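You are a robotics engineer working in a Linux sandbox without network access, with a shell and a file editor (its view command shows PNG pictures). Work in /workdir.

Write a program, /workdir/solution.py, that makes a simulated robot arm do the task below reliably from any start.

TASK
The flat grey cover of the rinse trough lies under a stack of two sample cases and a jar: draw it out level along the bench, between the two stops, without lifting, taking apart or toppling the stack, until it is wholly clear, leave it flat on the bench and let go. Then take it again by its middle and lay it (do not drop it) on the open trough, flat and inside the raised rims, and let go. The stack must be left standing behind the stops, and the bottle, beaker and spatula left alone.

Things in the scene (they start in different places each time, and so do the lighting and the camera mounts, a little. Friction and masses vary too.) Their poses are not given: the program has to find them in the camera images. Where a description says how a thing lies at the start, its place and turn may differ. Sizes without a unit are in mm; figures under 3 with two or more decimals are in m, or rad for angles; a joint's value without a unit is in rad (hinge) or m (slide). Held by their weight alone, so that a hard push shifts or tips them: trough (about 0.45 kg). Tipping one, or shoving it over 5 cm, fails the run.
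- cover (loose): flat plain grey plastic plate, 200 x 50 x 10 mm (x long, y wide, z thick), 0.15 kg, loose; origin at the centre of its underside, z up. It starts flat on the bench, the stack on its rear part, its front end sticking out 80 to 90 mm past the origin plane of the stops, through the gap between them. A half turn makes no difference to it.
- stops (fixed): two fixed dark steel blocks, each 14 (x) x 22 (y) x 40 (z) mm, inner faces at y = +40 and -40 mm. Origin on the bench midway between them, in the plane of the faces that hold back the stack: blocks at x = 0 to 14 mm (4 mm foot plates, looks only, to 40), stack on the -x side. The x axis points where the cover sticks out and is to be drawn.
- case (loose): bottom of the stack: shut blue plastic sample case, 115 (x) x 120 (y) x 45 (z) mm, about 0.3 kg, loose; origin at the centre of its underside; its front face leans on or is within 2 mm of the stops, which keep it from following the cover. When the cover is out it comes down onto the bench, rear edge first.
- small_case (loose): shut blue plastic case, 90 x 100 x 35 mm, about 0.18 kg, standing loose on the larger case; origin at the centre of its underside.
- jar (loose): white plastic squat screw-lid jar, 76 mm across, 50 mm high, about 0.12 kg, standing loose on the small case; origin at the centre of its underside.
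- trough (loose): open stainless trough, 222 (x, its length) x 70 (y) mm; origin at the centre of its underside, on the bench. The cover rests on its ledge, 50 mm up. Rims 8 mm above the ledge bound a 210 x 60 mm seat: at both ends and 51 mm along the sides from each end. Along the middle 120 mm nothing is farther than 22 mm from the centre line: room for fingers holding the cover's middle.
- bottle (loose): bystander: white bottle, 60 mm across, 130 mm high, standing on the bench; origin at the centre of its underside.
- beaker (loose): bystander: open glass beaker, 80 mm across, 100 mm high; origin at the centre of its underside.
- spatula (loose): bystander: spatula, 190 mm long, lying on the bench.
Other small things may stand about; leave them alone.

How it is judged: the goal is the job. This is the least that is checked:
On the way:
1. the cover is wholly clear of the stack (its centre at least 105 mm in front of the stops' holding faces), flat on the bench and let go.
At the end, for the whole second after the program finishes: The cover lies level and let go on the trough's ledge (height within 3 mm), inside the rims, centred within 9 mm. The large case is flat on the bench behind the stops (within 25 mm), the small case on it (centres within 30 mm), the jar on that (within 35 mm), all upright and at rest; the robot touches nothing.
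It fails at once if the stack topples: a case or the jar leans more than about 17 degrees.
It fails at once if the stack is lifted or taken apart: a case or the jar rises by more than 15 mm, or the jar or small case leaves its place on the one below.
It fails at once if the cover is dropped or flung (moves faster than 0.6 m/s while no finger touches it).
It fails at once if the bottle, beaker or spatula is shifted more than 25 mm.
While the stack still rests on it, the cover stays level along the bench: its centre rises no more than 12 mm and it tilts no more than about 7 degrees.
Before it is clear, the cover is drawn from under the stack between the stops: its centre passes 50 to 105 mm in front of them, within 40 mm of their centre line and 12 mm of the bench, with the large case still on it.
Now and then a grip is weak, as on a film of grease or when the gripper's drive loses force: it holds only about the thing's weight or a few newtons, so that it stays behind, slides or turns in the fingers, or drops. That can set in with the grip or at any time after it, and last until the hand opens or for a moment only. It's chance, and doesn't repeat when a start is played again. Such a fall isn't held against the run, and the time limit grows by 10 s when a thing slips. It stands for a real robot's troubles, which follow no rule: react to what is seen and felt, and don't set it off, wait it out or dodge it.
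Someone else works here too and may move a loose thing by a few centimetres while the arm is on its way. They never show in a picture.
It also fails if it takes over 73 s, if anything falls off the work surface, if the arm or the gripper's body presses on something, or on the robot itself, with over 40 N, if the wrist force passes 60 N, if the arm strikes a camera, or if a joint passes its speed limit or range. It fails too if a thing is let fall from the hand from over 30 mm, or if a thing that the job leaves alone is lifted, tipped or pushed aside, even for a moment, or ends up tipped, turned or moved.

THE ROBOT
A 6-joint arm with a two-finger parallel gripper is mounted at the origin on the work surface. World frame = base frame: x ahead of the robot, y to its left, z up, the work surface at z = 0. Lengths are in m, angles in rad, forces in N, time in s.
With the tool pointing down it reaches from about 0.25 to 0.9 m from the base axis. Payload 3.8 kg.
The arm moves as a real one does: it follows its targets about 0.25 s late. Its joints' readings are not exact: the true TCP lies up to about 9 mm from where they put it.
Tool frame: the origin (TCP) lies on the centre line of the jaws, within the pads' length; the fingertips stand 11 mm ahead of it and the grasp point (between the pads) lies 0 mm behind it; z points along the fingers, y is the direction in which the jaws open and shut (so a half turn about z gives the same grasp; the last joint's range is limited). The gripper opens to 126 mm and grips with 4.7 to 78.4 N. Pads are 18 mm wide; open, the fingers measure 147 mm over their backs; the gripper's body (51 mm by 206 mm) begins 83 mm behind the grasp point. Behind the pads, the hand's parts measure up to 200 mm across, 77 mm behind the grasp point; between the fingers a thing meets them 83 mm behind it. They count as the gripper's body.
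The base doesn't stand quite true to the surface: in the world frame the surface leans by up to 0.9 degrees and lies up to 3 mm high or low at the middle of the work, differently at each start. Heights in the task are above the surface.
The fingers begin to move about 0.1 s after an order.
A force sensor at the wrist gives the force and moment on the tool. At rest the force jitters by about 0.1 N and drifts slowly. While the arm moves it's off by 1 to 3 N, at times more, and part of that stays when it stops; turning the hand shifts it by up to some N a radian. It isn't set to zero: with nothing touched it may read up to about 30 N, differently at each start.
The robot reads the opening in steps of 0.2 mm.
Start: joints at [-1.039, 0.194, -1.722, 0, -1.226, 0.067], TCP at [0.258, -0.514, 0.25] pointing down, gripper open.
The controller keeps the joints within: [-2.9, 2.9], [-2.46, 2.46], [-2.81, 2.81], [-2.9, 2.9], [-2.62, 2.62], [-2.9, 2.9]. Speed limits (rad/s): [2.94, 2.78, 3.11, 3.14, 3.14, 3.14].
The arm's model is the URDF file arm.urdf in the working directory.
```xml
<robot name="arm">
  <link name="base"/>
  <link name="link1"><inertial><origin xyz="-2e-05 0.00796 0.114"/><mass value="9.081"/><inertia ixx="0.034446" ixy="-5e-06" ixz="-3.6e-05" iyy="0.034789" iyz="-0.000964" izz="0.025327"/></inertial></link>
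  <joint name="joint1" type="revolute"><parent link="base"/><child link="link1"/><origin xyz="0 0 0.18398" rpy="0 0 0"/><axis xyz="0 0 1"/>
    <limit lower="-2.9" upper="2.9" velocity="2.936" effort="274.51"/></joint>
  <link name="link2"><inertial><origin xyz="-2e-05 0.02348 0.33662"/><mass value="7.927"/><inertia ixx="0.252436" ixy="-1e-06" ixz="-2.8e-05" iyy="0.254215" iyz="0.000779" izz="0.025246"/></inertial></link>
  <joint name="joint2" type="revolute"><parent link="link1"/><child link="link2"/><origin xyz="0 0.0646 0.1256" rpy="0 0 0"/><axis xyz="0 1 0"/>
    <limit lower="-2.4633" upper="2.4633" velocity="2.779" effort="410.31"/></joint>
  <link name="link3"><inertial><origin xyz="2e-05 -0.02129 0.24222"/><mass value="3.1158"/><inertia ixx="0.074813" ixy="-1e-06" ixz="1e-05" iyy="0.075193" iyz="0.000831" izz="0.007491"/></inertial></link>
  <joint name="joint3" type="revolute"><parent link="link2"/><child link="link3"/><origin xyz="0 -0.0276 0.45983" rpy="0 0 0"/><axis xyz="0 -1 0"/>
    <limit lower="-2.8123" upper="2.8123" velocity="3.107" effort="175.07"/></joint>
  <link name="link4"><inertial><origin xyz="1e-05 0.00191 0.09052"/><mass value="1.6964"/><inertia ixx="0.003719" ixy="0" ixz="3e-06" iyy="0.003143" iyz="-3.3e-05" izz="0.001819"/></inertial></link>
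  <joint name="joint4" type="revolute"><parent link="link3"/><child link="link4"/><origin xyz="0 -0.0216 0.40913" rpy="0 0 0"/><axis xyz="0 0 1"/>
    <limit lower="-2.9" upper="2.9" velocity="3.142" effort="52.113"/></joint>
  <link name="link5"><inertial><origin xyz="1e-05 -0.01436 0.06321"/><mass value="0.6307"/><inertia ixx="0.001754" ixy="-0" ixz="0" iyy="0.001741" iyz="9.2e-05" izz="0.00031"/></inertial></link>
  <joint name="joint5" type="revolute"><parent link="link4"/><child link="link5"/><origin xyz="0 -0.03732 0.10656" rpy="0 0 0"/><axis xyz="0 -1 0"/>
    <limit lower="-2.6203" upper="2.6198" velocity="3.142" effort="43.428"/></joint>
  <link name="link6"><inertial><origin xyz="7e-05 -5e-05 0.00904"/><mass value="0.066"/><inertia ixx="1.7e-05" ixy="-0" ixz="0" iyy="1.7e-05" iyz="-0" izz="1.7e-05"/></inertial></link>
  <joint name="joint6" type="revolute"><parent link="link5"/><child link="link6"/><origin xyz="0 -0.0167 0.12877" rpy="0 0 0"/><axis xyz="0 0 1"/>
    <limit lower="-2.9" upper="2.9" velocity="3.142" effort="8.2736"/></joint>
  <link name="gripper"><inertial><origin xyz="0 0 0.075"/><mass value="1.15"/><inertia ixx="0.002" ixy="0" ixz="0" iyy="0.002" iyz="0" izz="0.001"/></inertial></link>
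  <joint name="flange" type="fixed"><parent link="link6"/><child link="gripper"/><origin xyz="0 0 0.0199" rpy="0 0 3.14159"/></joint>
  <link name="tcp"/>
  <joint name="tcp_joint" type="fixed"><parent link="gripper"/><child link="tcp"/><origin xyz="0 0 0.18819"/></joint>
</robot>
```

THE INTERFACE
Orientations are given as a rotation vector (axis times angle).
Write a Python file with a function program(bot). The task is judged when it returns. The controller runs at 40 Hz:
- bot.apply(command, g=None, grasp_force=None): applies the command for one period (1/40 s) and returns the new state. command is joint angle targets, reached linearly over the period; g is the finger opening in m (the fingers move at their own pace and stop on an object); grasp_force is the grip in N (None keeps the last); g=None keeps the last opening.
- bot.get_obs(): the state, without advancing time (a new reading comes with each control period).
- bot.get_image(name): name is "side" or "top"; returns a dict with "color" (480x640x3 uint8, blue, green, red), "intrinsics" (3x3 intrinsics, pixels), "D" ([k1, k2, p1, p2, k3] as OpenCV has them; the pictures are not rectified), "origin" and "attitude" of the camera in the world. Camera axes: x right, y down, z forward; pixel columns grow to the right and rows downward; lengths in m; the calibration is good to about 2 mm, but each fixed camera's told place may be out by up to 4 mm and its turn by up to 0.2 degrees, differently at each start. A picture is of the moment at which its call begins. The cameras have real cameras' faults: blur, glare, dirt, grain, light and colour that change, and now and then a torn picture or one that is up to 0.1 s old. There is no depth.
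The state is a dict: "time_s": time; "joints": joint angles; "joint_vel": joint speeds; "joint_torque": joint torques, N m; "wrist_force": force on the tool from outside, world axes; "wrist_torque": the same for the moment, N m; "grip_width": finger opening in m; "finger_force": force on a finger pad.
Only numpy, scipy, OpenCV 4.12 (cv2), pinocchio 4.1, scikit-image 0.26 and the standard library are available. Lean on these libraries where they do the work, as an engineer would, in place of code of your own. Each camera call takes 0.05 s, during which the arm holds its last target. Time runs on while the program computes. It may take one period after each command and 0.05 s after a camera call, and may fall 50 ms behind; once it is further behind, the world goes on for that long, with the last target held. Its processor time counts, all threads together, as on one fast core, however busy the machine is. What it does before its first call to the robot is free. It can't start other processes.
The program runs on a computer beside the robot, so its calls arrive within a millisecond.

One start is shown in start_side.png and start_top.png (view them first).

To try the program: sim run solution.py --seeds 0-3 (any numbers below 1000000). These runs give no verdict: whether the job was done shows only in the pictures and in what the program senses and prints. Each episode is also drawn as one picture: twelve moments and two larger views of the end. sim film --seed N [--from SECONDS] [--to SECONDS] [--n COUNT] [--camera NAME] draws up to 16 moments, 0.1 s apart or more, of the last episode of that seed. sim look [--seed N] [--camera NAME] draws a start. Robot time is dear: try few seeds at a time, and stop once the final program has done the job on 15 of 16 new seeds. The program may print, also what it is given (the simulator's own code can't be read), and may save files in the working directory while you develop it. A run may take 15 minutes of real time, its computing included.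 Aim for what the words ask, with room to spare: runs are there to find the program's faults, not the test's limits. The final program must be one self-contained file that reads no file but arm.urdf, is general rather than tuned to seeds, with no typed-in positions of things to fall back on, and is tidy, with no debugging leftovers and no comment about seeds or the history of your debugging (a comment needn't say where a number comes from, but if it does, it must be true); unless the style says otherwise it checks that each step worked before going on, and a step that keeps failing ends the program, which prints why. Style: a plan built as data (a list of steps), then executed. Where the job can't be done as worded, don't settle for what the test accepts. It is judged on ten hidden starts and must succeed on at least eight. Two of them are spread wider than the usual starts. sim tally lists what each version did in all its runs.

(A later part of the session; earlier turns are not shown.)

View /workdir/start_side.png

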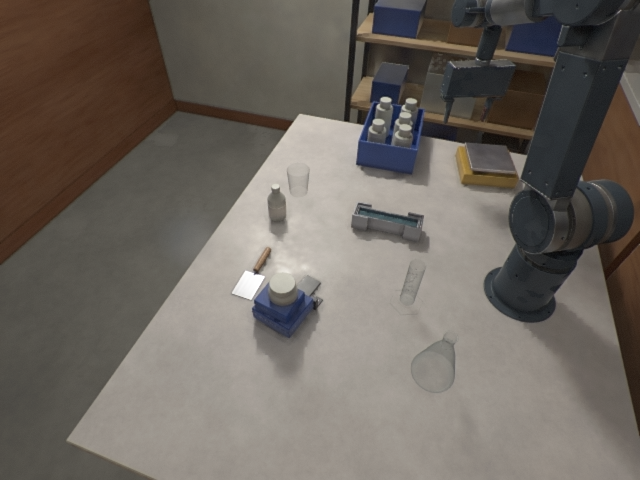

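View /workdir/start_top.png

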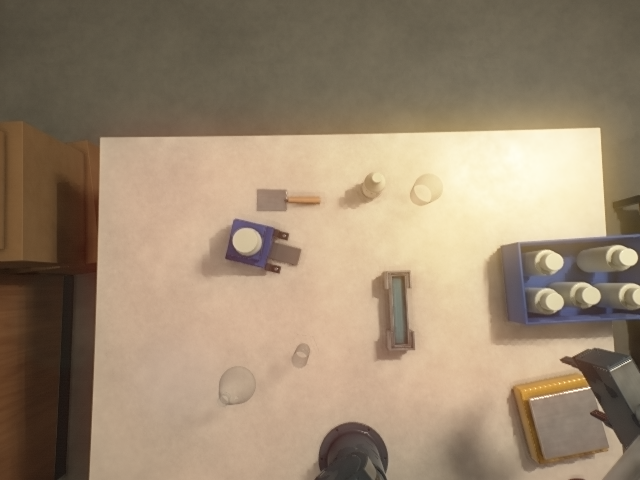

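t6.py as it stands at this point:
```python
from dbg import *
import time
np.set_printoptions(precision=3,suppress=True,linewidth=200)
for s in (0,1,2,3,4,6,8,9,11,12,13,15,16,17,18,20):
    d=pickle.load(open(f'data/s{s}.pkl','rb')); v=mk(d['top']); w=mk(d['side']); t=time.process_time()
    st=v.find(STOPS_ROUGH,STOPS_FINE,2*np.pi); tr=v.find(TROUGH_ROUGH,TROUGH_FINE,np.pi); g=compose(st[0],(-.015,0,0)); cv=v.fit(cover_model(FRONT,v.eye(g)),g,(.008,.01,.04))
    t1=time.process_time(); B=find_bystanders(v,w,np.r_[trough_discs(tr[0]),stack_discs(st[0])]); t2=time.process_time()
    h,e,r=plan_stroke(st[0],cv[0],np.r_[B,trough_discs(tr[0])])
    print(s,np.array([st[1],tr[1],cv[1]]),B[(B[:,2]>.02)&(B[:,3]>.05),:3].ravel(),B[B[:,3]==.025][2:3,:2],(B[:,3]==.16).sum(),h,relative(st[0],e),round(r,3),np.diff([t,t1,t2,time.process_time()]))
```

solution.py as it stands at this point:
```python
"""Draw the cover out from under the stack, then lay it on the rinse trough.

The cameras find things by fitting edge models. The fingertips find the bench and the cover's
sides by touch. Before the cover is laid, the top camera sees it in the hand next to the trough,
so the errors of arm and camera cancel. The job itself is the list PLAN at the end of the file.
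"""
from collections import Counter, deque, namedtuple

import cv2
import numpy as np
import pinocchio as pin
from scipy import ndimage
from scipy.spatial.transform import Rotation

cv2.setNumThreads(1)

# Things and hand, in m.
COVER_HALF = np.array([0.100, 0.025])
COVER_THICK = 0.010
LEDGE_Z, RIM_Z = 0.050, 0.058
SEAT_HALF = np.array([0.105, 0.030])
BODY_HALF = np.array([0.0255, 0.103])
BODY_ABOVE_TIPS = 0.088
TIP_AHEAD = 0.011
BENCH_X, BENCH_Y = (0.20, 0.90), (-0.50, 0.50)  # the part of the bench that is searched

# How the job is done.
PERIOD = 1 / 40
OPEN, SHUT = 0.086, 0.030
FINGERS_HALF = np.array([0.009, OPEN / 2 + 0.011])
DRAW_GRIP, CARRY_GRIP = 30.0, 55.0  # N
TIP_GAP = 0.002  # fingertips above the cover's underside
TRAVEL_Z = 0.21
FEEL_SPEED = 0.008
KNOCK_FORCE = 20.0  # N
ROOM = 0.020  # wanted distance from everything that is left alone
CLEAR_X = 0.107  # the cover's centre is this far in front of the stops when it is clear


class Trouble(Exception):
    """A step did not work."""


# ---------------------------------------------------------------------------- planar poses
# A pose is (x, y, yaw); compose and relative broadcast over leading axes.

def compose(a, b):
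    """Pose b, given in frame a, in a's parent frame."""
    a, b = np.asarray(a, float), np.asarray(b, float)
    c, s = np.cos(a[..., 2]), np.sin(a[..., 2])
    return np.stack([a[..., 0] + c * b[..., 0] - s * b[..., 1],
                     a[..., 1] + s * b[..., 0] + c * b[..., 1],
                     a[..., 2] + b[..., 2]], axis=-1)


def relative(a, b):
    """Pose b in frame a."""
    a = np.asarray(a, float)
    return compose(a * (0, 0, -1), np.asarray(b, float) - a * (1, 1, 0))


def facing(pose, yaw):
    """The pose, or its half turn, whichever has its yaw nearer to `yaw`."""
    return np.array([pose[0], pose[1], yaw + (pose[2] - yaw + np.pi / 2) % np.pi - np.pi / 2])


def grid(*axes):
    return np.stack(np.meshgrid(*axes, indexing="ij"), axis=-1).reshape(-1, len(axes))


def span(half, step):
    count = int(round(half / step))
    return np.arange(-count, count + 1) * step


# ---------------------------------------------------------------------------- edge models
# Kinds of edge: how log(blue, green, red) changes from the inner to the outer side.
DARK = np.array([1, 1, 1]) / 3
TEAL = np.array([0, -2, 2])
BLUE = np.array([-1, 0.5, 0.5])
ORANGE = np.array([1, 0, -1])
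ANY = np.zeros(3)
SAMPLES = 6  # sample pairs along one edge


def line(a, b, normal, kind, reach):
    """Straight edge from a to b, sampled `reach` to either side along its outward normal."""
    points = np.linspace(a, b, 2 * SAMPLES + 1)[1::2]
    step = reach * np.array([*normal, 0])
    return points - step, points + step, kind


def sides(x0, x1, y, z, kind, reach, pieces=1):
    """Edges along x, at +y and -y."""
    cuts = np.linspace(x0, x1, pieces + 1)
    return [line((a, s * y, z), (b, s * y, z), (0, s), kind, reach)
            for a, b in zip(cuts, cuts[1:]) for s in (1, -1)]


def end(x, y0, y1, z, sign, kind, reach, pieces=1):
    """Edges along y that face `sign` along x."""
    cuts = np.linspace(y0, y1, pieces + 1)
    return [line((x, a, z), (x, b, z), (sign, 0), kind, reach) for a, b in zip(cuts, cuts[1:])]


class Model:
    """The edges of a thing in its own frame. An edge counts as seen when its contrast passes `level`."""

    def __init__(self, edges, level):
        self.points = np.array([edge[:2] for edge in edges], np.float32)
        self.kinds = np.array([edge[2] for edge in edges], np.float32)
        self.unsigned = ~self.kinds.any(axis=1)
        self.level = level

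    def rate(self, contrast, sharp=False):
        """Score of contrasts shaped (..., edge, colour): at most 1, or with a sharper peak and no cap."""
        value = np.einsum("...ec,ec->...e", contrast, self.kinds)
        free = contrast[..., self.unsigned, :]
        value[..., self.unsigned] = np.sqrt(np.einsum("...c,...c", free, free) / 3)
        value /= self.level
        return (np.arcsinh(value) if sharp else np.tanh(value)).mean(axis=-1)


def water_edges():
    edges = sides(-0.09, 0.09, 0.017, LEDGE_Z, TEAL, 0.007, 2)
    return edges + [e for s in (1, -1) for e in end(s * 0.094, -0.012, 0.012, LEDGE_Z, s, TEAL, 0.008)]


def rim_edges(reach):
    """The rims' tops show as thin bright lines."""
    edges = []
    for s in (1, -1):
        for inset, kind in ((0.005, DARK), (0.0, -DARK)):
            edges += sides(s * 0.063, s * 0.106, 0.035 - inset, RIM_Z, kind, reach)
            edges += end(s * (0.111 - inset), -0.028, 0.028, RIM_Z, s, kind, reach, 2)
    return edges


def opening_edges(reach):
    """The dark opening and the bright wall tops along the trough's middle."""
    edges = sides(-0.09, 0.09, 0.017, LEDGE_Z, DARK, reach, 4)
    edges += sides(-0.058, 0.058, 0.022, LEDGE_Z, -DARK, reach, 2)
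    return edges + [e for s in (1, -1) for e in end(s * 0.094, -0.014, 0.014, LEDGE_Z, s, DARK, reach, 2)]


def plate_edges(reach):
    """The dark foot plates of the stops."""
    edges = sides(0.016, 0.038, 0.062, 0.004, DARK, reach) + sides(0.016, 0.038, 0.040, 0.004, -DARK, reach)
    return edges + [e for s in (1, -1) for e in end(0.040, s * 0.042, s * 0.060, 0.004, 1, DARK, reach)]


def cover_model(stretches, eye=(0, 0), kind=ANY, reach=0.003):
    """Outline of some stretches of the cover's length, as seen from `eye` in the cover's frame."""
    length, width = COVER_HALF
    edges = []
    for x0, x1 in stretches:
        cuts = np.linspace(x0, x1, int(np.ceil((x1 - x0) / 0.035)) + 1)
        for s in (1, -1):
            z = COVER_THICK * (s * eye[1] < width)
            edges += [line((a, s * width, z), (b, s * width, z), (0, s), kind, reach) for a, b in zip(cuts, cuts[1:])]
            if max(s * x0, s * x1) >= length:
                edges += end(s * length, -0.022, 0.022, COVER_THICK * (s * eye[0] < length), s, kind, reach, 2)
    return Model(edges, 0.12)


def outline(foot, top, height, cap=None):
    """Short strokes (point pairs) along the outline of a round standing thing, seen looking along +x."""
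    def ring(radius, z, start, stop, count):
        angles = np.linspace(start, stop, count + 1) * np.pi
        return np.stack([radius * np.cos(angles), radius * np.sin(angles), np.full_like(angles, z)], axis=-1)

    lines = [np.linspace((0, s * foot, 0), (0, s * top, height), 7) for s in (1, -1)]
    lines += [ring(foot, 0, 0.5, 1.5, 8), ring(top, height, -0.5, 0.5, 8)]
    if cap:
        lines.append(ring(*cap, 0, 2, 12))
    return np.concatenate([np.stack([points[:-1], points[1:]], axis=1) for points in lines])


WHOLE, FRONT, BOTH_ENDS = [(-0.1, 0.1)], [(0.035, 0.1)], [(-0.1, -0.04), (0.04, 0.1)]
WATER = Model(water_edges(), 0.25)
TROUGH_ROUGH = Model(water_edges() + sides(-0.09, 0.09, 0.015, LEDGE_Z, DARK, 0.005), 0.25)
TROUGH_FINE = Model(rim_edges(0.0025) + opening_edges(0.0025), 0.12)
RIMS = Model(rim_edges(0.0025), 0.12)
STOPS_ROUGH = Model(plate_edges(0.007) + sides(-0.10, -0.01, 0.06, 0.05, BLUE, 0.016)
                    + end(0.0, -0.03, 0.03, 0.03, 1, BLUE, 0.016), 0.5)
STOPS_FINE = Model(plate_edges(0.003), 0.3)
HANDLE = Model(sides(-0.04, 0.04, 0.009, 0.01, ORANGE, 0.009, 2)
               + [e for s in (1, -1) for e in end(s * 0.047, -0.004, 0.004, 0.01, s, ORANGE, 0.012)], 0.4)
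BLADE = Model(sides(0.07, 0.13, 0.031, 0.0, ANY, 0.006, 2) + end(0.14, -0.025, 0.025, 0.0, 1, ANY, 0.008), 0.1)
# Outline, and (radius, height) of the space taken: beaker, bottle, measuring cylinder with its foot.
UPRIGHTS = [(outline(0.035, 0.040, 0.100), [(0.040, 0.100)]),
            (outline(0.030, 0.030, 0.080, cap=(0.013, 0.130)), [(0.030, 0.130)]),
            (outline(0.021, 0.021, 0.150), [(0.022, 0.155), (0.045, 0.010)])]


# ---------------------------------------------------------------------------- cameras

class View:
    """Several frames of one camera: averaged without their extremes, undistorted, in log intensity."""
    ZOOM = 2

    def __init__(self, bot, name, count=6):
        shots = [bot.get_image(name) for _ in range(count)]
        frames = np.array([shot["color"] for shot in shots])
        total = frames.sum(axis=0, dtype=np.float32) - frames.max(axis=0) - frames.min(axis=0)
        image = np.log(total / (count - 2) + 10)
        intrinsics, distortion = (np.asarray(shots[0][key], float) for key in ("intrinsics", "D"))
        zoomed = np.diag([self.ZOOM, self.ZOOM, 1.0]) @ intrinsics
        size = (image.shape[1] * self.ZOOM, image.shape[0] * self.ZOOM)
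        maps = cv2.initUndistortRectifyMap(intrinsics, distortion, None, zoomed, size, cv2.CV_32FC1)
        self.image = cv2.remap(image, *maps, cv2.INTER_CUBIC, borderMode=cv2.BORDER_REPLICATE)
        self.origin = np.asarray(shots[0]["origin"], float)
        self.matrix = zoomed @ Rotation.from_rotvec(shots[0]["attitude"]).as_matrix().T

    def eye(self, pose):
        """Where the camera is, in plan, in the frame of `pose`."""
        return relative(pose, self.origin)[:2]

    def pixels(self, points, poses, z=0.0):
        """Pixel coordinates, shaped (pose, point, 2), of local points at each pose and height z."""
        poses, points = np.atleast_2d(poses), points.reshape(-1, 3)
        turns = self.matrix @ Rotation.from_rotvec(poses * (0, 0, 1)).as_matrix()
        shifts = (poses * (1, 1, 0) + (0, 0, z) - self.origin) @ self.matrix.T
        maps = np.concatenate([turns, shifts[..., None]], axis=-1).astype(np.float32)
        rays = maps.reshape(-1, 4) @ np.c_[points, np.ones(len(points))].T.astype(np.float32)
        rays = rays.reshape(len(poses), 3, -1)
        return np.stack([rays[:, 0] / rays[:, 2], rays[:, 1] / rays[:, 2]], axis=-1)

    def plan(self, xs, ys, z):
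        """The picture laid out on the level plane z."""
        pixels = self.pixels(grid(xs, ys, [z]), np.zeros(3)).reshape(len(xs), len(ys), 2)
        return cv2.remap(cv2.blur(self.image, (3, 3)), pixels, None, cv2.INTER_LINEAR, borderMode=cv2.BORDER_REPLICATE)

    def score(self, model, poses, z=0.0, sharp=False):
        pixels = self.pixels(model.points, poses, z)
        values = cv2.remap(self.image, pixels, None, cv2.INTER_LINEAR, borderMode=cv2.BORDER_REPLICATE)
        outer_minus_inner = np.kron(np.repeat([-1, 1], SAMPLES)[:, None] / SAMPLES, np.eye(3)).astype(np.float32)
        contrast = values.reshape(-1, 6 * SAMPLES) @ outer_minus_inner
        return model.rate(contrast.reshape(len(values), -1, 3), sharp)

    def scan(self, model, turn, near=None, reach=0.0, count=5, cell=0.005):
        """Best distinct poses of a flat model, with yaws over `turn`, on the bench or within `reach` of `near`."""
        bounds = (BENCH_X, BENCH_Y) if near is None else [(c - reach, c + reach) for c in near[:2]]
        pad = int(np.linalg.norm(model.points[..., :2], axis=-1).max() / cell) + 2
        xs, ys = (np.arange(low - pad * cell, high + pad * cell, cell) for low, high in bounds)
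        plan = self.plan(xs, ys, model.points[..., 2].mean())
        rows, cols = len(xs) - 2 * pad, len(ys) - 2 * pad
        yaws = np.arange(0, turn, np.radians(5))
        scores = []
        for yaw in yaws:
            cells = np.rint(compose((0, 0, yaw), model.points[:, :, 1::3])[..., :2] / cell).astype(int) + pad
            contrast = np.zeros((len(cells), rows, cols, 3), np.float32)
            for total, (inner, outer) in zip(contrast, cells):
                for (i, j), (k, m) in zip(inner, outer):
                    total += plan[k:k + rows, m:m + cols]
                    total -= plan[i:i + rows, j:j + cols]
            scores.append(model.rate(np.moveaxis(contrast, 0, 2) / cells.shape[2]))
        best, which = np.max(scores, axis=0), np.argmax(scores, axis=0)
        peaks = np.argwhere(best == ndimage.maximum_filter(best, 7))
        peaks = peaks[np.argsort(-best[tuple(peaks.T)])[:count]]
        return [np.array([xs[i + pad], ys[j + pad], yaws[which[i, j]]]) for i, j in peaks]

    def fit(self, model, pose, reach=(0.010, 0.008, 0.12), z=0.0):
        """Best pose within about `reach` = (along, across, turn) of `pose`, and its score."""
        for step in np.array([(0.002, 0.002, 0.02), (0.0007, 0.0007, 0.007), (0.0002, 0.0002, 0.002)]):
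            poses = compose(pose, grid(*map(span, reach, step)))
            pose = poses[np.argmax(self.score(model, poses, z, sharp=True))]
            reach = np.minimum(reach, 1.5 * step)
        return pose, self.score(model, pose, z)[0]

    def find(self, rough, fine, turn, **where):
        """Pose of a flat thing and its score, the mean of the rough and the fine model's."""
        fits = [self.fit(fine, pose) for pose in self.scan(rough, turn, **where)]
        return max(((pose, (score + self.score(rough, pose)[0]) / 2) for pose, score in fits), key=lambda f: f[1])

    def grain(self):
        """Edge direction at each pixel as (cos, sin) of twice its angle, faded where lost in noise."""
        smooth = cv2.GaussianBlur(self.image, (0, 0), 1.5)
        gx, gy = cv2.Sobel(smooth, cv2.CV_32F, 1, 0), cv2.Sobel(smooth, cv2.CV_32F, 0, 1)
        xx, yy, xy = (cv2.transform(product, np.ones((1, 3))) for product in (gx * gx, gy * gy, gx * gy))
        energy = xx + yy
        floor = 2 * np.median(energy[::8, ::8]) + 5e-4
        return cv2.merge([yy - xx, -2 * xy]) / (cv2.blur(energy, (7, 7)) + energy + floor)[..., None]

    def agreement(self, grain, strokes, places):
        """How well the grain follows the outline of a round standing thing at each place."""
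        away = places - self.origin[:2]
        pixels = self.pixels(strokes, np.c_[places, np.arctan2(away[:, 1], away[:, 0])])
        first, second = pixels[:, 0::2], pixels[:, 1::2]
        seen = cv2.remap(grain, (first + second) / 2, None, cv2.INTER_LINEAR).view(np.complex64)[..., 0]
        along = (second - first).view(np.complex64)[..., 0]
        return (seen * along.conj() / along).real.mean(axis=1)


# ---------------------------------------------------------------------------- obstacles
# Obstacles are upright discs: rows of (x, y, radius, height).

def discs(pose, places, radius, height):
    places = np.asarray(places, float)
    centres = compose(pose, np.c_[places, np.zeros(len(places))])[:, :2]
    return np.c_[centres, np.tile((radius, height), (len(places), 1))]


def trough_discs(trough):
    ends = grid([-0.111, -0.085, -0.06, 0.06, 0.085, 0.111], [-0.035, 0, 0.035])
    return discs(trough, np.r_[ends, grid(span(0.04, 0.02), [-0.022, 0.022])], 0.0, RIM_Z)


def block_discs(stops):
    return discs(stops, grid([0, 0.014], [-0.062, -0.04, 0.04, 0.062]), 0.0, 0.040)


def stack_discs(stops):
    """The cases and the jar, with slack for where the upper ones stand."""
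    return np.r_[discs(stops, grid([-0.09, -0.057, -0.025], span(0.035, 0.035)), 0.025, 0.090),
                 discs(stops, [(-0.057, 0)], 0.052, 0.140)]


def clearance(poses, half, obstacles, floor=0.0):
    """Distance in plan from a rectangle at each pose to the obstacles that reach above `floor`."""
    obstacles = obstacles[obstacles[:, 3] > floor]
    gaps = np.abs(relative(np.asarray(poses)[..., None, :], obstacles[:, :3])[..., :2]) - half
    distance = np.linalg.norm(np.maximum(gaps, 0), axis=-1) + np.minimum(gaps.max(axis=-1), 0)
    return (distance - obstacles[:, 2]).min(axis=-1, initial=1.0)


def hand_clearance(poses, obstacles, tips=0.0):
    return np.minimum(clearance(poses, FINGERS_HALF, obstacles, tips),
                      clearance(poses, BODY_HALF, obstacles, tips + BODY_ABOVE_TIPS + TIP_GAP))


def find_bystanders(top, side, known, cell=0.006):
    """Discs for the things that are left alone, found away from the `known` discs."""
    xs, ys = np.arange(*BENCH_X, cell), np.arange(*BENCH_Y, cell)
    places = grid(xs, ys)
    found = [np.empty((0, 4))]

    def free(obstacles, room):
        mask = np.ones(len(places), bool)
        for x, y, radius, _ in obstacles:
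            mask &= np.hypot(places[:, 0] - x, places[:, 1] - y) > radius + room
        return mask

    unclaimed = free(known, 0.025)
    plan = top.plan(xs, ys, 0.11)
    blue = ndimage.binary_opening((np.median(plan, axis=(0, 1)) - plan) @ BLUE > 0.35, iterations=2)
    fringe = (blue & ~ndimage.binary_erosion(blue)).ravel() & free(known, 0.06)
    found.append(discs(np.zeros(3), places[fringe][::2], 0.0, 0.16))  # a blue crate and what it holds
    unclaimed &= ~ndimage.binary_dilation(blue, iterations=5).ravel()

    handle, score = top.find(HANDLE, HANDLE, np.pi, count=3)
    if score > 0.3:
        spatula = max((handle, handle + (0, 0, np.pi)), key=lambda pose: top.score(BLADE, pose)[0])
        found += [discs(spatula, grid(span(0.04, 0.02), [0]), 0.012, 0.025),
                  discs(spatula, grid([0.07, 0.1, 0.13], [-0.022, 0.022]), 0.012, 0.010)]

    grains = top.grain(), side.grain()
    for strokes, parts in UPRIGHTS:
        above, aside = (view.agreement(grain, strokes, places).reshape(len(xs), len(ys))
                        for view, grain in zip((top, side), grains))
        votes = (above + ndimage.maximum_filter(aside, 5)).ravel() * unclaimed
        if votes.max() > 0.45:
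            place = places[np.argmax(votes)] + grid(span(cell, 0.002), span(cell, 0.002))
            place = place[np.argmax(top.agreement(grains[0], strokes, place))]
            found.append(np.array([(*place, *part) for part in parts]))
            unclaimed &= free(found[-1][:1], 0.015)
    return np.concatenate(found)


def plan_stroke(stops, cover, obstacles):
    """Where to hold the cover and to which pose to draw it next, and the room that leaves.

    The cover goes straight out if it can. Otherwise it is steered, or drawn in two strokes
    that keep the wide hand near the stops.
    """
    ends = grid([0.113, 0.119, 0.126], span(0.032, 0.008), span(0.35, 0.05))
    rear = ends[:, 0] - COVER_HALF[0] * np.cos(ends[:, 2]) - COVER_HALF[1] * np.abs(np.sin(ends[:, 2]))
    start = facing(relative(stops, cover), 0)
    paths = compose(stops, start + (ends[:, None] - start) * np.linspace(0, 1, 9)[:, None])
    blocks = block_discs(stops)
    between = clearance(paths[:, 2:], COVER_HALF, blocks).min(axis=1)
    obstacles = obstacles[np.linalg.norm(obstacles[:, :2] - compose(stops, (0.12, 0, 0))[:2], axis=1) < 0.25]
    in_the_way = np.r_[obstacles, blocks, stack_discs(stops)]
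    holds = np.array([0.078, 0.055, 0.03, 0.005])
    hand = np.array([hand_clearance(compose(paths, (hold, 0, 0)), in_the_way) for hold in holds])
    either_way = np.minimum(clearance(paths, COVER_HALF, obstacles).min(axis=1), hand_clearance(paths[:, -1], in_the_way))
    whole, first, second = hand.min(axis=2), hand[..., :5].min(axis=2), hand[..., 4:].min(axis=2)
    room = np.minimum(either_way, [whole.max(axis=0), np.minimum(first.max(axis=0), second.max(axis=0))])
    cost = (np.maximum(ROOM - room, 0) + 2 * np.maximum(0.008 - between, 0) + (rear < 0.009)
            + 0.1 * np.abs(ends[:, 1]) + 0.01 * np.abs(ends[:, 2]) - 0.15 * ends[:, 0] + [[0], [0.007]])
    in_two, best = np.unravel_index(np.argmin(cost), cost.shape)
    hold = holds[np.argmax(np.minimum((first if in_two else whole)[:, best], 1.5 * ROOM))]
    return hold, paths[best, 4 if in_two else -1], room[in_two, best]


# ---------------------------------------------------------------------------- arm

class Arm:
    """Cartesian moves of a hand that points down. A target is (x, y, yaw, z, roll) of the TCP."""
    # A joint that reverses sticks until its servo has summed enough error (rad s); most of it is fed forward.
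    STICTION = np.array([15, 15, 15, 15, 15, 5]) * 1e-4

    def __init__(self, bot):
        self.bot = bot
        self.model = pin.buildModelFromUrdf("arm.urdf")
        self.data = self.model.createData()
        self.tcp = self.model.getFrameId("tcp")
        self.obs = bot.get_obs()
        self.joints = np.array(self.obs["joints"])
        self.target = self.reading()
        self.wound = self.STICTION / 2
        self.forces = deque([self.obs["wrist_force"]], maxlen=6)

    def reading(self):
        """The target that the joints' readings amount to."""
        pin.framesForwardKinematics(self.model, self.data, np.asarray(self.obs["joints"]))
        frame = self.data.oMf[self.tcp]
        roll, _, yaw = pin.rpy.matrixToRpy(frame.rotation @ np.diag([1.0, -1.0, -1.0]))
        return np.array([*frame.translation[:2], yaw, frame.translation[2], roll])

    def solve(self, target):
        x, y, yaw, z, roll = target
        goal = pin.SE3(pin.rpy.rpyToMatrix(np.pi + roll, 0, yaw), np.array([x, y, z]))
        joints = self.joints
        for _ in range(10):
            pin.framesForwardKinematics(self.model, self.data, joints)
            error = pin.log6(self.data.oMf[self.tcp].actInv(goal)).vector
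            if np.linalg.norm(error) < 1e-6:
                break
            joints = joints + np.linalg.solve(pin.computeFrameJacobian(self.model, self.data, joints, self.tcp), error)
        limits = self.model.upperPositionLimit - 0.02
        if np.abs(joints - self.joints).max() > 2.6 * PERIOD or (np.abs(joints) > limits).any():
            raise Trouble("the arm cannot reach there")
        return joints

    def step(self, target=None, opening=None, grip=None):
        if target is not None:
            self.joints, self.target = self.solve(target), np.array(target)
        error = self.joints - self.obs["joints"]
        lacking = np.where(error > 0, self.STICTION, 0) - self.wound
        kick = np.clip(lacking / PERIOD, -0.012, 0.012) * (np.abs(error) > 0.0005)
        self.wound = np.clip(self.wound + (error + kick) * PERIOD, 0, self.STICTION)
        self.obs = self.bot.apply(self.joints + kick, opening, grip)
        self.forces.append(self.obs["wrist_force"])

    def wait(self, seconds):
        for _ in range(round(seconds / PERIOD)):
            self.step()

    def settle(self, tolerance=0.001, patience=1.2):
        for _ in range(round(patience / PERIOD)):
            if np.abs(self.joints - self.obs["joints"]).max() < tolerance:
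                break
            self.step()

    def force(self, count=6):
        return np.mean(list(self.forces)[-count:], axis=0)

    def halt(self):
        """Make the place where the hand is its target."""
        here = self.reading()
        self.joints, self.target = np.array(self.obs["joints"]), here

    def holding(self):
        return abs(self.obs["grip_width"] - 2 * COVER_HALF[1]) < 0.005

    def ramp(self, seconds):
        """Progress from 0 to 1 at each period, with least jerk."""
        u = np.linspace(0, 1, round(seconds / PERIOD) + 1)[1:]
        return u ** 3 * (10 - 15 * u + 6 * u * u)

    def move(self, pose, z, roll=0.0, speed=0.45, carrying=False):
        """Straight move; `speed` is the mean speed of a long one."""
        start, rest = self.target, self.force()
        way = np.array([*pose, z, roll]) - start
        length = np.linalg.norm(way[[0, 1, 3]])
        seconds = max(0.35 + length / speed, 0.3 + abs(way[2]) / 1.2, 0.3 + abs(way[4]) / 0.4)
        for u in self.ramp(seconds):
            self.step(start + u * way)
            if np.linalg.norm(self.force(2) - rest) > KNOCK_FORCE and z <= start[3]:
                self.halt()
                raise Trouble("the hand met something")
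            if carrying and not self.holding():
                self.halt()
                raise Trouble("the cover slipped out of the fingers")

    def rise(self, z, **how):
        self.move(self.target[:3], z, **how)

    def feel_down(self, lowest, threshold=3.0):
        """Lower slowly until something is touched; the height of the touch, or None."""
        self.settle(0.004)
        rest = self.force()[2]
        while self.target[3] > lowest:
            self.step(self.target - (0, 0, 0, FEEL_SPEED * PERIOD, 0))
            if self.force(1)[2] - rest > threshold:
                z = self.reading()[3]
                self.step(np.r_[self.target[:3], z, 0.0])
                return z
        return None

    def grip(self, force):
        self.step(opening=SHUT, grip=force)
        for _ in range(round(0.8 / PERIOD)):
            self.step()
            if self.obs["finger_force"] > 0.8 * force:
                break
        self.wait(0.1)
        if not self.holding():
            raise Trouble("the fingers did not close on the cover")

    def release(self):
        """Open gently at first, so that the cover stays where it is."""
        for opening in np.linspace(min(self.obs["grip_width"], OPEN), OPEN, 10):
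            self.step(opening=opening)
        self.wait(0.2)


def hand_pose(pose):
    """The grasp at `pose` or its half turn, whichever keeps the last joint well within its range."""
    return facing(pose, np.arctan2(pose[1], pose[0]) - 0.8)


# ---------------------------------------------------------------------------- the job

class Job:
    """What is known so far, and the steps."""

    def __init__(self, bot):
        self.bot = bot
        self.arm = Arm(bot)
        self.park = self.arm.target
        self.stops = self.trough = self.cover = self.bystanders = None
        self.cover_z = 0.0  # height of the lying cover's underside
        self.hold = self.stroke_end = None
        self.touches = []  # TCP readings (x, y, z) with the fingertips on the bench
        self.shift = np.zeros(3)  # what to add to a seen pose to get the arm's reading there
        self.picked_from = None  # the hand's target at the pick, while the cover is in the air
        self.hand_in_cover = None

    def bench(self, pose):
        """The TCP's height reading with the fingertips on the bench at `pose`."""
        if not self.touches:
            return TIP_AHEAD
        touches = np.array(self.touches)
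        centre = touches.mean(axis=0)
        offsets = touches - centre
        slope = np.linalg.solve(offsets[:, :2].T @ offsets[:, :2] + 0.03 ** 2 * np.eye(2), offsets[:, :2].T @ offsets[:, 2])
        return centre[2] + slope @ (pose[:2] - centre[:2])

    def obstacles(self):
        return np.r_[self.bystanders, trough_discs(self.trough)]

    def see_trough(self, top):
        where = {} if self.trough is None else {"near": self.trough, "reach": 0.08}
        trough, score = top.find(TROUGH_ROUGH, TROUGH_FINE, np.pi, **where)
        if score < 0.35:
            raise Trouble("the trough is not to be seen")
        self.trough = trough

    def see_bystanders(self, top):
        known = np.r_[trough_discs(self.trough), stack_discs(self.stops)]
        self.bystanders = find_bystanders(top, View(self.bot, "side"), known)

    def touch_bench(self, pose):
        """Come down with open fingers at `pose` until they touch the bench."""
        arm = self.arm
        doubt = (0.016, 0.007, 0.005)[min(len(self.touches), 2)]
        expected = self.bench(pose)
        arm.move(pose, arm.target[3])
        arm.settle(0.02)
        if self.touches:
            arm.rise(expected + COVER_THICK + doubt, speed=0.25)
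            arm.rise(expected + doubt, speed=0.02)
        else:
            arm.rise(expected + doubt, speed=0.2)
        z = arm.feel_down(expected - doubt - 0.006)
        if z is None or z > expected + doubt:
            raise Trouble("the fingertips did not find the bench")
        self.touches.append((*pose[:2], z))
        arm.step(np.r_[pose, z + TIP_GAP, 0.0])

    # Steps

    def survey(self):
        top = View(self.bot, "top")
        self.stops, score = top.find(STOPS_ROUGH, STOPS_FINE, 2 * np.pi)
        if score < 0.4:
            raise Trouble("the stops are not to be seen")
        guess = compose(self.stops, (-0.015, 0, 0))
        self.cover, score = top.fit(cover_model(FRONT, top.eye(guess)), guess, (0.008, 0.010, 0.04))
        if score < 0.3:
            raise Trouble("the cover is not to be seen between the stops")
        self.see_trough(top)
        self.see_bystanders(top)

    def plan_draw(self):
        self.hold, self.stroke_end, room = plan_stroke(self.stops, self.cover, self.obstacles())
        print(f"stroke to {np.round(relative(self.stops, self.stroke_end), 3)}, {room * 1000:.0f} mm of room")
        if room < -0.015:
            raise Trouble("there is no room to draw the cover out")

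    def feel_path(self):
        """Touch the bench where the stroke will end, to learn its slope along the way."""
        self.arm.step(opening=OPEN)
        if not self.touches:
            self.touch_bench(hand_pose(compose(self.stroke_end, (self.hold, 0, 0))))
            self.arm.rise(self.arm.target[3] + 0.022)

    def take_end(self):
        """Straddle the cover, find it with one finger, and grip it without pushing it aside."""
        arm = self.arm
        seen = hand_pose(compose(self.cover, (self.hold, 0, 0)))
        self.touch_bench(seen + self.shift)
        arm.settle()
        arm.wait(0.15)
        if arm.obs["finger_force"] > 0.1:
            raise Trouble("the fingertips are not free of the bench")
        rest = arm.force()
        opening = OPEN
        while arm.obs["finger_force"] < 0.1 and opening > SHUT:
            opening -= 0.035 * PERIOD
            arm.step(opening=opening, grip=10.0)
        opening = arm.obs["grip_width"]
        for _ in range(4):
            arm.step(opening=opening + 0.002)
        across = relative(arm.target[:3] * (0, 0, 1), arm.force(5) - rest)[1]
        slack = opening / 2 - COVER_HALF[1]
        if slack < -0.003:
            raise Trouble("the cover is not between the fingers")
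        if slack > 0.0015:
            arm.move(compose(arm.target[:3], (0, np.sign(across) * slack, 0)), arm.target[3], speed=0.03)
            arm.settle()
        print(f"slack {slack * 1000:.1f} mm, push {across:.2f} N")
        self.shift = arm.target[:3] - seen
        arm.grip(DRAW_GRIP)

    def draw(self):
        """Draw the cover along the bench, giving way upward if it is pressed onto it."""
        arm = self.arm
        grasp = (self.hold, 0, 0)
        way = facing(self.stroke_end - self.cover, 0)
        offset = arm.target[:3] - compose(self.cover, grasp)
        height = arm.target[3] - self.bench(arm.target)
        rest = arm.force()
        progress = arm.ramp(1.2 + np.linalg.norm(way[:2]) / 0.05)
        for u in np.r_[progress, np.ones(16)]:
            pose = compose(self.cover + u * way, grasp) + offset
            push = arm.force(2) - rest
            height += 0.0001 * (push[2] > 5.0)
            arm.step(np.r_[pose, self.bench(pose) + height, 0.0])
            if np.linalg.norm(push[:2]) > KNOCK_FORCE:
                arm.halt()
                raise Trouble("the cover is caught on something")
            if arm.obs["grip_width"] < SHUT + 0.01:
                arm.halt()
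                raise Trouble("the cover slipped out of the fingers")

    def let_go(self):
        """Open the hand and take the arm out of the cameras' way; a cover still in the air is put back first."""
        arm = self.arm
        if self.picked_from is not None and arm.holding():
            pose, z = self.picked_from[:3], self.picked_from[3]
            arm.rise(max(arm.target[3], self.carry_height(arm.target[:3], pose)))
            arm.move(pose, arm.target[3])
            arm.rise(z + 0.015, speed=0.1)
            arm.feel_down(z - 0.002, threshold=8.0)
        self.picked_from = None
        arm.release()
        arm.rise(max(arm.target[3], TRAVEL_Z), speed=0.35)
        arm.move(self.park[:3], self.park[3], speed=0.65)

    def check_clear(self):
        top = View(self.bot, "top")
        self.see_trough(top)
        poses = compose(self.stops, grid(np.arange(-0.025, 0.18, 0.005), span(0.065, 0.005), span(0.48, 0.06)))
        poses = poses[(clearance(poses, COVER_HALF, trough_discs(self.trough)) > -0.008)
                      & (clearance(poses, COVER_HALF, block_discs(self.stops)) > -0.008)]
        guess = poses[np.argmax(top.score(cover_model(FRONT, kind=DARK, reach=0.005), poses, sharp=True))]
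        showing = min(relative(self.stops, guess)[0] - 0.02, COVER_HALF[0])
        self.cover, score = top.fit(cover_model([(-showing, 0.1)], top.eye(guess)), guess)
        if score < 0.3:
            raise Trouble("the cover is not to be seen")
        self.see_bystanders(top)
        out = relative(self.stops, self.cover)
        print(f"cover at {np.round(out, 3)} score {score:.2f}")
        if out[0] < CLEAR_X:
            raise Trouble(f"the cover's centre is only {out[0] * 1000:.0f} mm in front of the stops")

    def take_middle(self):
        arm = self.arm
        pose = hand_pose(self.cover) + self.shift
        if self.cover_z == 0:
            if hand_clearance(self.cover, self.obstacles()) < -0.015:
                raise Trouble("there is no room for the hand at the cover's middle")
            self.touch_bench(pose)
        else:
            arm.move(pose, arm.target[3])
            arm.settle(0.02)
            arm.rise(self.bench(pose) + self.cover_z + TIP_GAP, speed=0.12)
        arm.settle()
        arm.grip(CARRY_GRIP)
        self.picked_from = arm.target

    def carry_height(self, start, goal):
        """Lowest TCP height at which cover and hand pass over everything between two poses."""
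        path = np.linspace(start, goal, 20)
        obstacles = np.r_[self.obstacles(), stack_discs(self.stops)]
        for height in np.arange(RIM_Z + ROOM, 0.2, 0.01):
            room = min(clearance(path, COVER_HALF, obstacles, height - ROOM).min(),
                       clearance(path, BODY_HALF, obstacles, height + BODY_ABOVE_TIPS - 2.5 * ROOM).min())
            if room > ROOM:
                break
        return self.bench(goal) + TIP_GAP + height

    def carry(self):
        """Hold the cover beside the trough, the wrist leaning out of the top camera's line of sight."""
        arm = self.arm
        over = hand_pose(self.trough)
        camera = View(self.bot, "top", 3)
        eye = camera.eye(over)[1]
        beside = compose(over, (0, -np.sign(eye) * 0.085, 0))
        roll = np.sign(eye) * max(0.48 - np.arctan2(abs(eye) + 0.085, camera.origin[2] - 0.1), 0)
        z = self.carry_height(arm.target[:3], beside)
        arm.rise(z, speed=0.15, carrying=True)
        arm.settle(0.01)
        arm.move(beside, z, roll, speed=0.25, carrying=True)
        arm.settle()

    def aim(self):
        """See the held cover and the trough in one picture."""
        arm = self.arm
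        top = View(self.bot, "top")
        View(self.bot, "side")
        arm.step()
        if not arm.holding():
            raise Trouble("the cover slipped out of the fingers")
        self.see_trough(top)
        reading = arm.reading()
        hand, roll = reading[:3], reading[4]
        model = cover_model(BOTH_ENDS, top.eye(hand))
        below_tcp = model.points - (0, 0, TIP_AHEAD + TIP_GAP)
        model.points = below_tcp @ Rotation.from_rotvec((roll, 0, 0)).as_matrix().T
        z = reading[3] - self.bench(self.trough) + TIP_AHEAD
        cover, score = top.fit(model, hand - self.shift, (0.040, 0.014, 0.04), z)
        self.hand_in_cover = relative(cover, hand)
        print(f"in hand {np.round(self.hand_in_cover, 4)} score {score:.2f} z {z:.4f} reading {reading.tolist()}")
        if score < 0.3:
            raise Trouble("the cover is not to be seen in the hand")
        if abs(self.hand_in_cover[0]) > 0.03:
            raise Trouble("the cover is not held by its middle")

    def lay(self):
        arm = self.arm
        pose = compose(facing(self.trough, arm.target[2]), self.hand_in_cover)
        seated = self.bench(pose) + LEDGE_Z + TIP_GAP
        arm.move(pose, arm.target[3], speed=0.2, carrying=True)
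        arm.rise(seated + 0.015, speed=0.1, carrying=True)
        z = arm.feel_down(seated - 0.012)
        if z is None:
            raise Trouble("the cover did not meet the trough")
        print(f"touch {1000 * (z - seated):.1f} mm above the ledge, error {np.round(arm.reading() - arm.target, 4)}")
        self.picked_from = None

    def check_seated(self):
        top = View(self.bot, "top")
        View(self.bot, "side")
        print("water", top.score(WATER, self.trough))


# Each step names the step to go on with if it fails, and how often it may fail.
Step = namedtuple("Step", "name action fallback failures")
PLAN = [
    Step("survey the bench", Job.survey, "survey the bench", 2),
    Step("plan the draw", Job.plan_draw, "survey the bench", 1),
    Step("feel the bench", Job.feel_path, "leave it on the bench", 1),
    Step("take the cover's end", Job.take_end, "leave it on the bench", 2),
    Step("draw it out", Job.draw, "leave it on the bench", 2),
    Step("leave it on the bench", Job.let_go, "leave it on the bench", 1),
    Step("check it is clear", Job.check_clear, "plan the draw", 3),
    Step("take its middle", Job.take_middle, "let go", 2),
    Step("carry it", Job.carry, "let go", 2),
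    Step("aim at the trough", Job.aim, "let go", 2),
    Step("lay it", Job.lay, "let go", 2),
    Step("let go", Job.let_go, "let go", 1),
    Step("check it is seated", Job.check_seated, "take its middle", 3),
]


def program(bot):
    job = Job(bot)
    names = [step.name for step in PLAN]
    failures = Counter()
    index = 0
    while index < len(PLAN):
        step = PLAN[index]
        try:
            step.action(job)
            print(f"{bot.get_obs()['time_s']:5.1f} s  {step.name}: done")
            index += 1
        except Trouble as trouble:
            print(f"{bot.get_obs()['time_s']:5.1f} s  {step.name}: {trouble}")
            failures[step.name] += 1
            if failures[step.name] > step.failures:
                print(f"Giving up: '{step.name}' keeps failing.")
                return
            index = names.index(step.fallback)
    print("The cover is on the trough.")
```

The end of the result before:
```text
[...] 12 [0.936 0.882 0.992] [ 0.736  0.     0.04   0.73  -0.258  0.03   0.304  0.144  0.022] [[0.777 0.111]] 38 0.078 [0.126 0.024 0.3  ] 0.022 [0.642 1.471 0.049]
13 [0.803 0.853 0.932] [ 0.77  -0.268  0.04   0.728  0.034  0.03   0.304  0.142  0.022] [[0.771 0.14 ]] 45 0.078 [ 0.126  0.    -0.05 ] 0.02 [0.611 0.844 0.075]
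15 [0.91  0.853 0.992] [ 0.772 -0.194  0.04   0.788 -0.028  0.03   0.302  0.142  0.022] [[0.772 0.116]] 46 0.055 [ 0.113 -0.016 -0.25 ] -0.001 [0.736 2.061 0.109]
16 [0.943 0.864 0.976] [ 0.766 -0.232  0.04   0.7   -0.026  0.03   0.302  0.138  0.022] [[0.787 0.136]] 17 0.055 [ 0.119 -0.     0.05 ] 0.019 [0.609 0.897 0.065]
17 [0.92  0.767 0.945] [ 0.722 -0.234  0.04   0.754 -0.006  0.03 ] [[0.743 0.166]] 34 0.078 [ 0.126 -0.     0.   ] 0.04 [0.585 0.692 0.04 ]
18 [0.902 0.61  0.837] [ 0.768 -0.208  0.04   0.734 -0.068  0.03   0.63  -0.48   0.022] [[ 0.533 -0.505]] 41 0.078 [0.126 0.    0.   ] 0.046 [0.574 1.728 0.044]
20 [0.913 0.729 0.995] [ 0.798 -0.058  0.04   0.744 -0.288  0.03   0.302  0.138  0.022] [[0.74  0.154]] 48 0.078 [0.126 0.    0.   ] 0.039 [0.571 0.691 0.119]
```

```bash
cd /workdir; python3 - <<'E'
s=open('solution.py').read()
s=s.replace('''        away = places - self.origin[:2]
        pixels = self.pixels(strokes''','''        if len(places) > 1000:
            return np.concatenate([self.agreement(grain, strokes, part) for part in np.array_split(places, len(places) // 500)])
        away = places - self.origin[:2]
        pixels = self.pixels(strokes''')
s=s.replace("def find_bystanders(top, side, known, cell=0.006):\n    \"\"\"Discs for the things that are left alone, found away from the `known` discs.\"\"\"\n","def find_bystanders(top, side, stops, trough, cell=0.006):\n    \"\"\"Discs for the things that are left alone.\"\"\"\n    known = np.r_[trough_discs(trough), stack_discs(stops)]\n")
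s=s.replace("top.find(HANDLE, HANDLE, np.pi, count=3)","top.find(HANDLE, HANDLE, np.pi, near=compose(stops, (0.1, 0, 0)), reach=0.28, count=3)")
s=s.replace('''        known = np.r_[trough_discs(self.trough), stack_discs(self.stops)]
        self.bystanders = find_bystanders(top, View(self.bot, "side"), known)''','''        self.bystanders = find_bystanders(top, View(self.bot, "side"), self.stops, self.trough)''')
s=s.replace("votes.max() > 0.45","votes.max() > 0.42")
open('solution.py','w').write(s)
t=open('t6.py').read()
t=t.replace("np.r_[trough_discs(tr[0]),stack_discs(st[0])]","st[0],tr[0]").replace("for s in (0","out=[]\nfor s in (0")
t+='''    xs=np.arange(.2,.9,.002);ys=np.arange(-.5,.45,.002); im=(np.exp(v.plan(xs,ys,0))-10).clip(0,255).astype('uint8')
    px=lambda p:(int((p[1]+.5)/.002),int((p[0]-.2)/.002))
    for b in np.r_[B,trough_discs(tr[0]),stack_discs(st[0]),block_discs(st[0])]: cv2.circle(im,px(b),int(b[2]/.002)+1,(0,0,255))
    for p,hh,c in ((e,COVER_HALF,(0,150,0)),(compose(e,(h,0,0)),BODY_HALF,(255,0,0))): cv2.polylines(im,[np.array([px(q) for q in compose(p,[(a*hh[0],b*hh[1],0) for a,b in ((1,1),(1,-1),(-1,-1),(-1,1))])])],True,c)
    out.append(im)
cv2.imwrite('z.png',np.vstack([np.hstack(out[r*4:r*4+4]) for r in range(4)]))
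'''
open('t6.py','w').write(t)
E
export OMP_NUM_THREADS=1 OPENBLAS_NUM_THREADS=1; python3 t6.py
```

View /workdir/z.png

```text
0 [0.589 0.891 0.63 ] [ 0.782 -0.082  0.04   0.736 -0.182  0.03   0.306  0.142  0.022] [[0.75 0.11]] 48 0.078 [ 0.126 -0.008  0.   ] 0.045 [0.916 1.722 0.093]
1 [0.858 0.811 0.941] [ 0.788 -0.044  0.04   0.718 -0.218  0.03   0.3    0.148  0.022] [[0.732 0.176]] 49 0.078 [0.126 0.    0.   ] 0.026 [0.688 0.662 0.074]
2 [0.922 0.826 0.985] [ 0.738  0.03   0.04   0.768 -0.25   0.03   0.308  0.14   0.022] [[0.779 0.179]] 48 0.055 [ 0.126 -0.008 -0.05 ] 0.018 [0.618 1.005 0.077]
3 [0.852 0.845 0.813] [ 0.712 -0.196  0.04   0.792 -0.052  0.03   0.302  0.138  0.022] [[0.79  0.097]] 47 0.078 [ 0.126 -0.     0.   ] 0.038 [0.695 0.609 0.088]
4 [0.906 0.465 0.986] [ 0.778 -0.062  0.04   0.77  -0.256  0.03   0.302  0.142  0.022] [[0.724 0.155]] 42 0.078 [ 0.126 -0.     0.   ] 0.042 [0.767 2.201 0.062]
6 [0.945 0.693 0.984] [ 0.792 -0.192  0.04   0.792 -0.036  0.03   0.302  0.138  0.022] [[0.464 0.36 ]] 49 0.078 [ 0.126 -0.     0.   ] -0.033 [0.72  1.82  0.094]
8 [0.934 0.667 0.976] [ 0.726 -0.1    0.04   0.754 -0.218  0.03   0.304  0.14   0.022] [[0.802 0.119]] 19 0.055 [ 0.113 -0.016 -0.2  ] 0.02 [0.746 2.137 0.098]
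9 [0.895 0.853 0.848] [ 0.788 -0.046  0.04   0.788 -0.24   0.03   0.31   0.142  0.022] [[0.792 0.092]] 41 0.005 [0.113 0.008 0.15 ] -0.025 [0.836 0.928 0.13 ]
11 [0.822 0.56  0.976] [ 0.78  -0.234  0.04   0.71   0.     0.03   0.3    0.14   0.022] [[0.473 0.261]] 0 0.078 [ 0.126 -0.     0.   ] -0.037 [0.759 0.657 0.084]
12 [0.936 0.882 0.992] [ 0.736  0.     0.04   0.73  -0.258  0.03   0.304  0.144  0.022] [[0.453 0.39 ]] 38 0.078 [ 0.126 -0.     0.   ] -0.036 [0.724 2.433 0.072]
13 [0.803 0.853 0.932] [ 0.77  -0.268  0.04   0.728  0.034  0.03   0.304  0.142  0.022] [[0.771 0.14 ]] 45 0.078 [ 0.126  0.    -0.05 ] 0.02 [0.56  0.795 0.072]
15 [0.91  0.853 0.992] [ 0.772 -0.194  0.04   0.788 -0.028  0.03   0.302  0.142  0.022] [[0.772 0.121]] 46 0.055 [ 0.113 -0.016 -0.25 ] -0.001 [0.695 1.499 0.103]
16 [0.943 0.864 0.976] [ 0.766 -0.232  0.04   0.7   -0.026  0.03   0.302  0.138  0.022] [[0.786 0.135]] 17 0.055 [ 0.119 -0.     0.05 ] 0.019 [0.586 1.263 0.08 ]
17 [0.92  0.767 0.945] [ 0.722 -0.234  0.04   0.754 -0.006  0.03   0.536  0.094  0.022] [[0.743 0.166]] 34 0.078 [ 0.126 -0.     0.   ] -0.024 [0.616 0.685 0.048]
18 [0.902 0.61  0.837] [ 0.768 -0.208  0.04   0.734 -0.068  0.03   0.63  -0.48   0.022] [[0.483 0.279]] 41 0.078 [0.126 0.    0.   ] -0.033 [0.616 2.631 0.075]
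20 [0.913 0.729 0.995] [ 0.798 -0.058  0.04   0.744 -0.288  0.03   0.302  0.138  0.022] [[0.74  0.154]] 48 0.078 [0.126 0.    0.   ] 0.039 [0.72  0.674 0.139]
```

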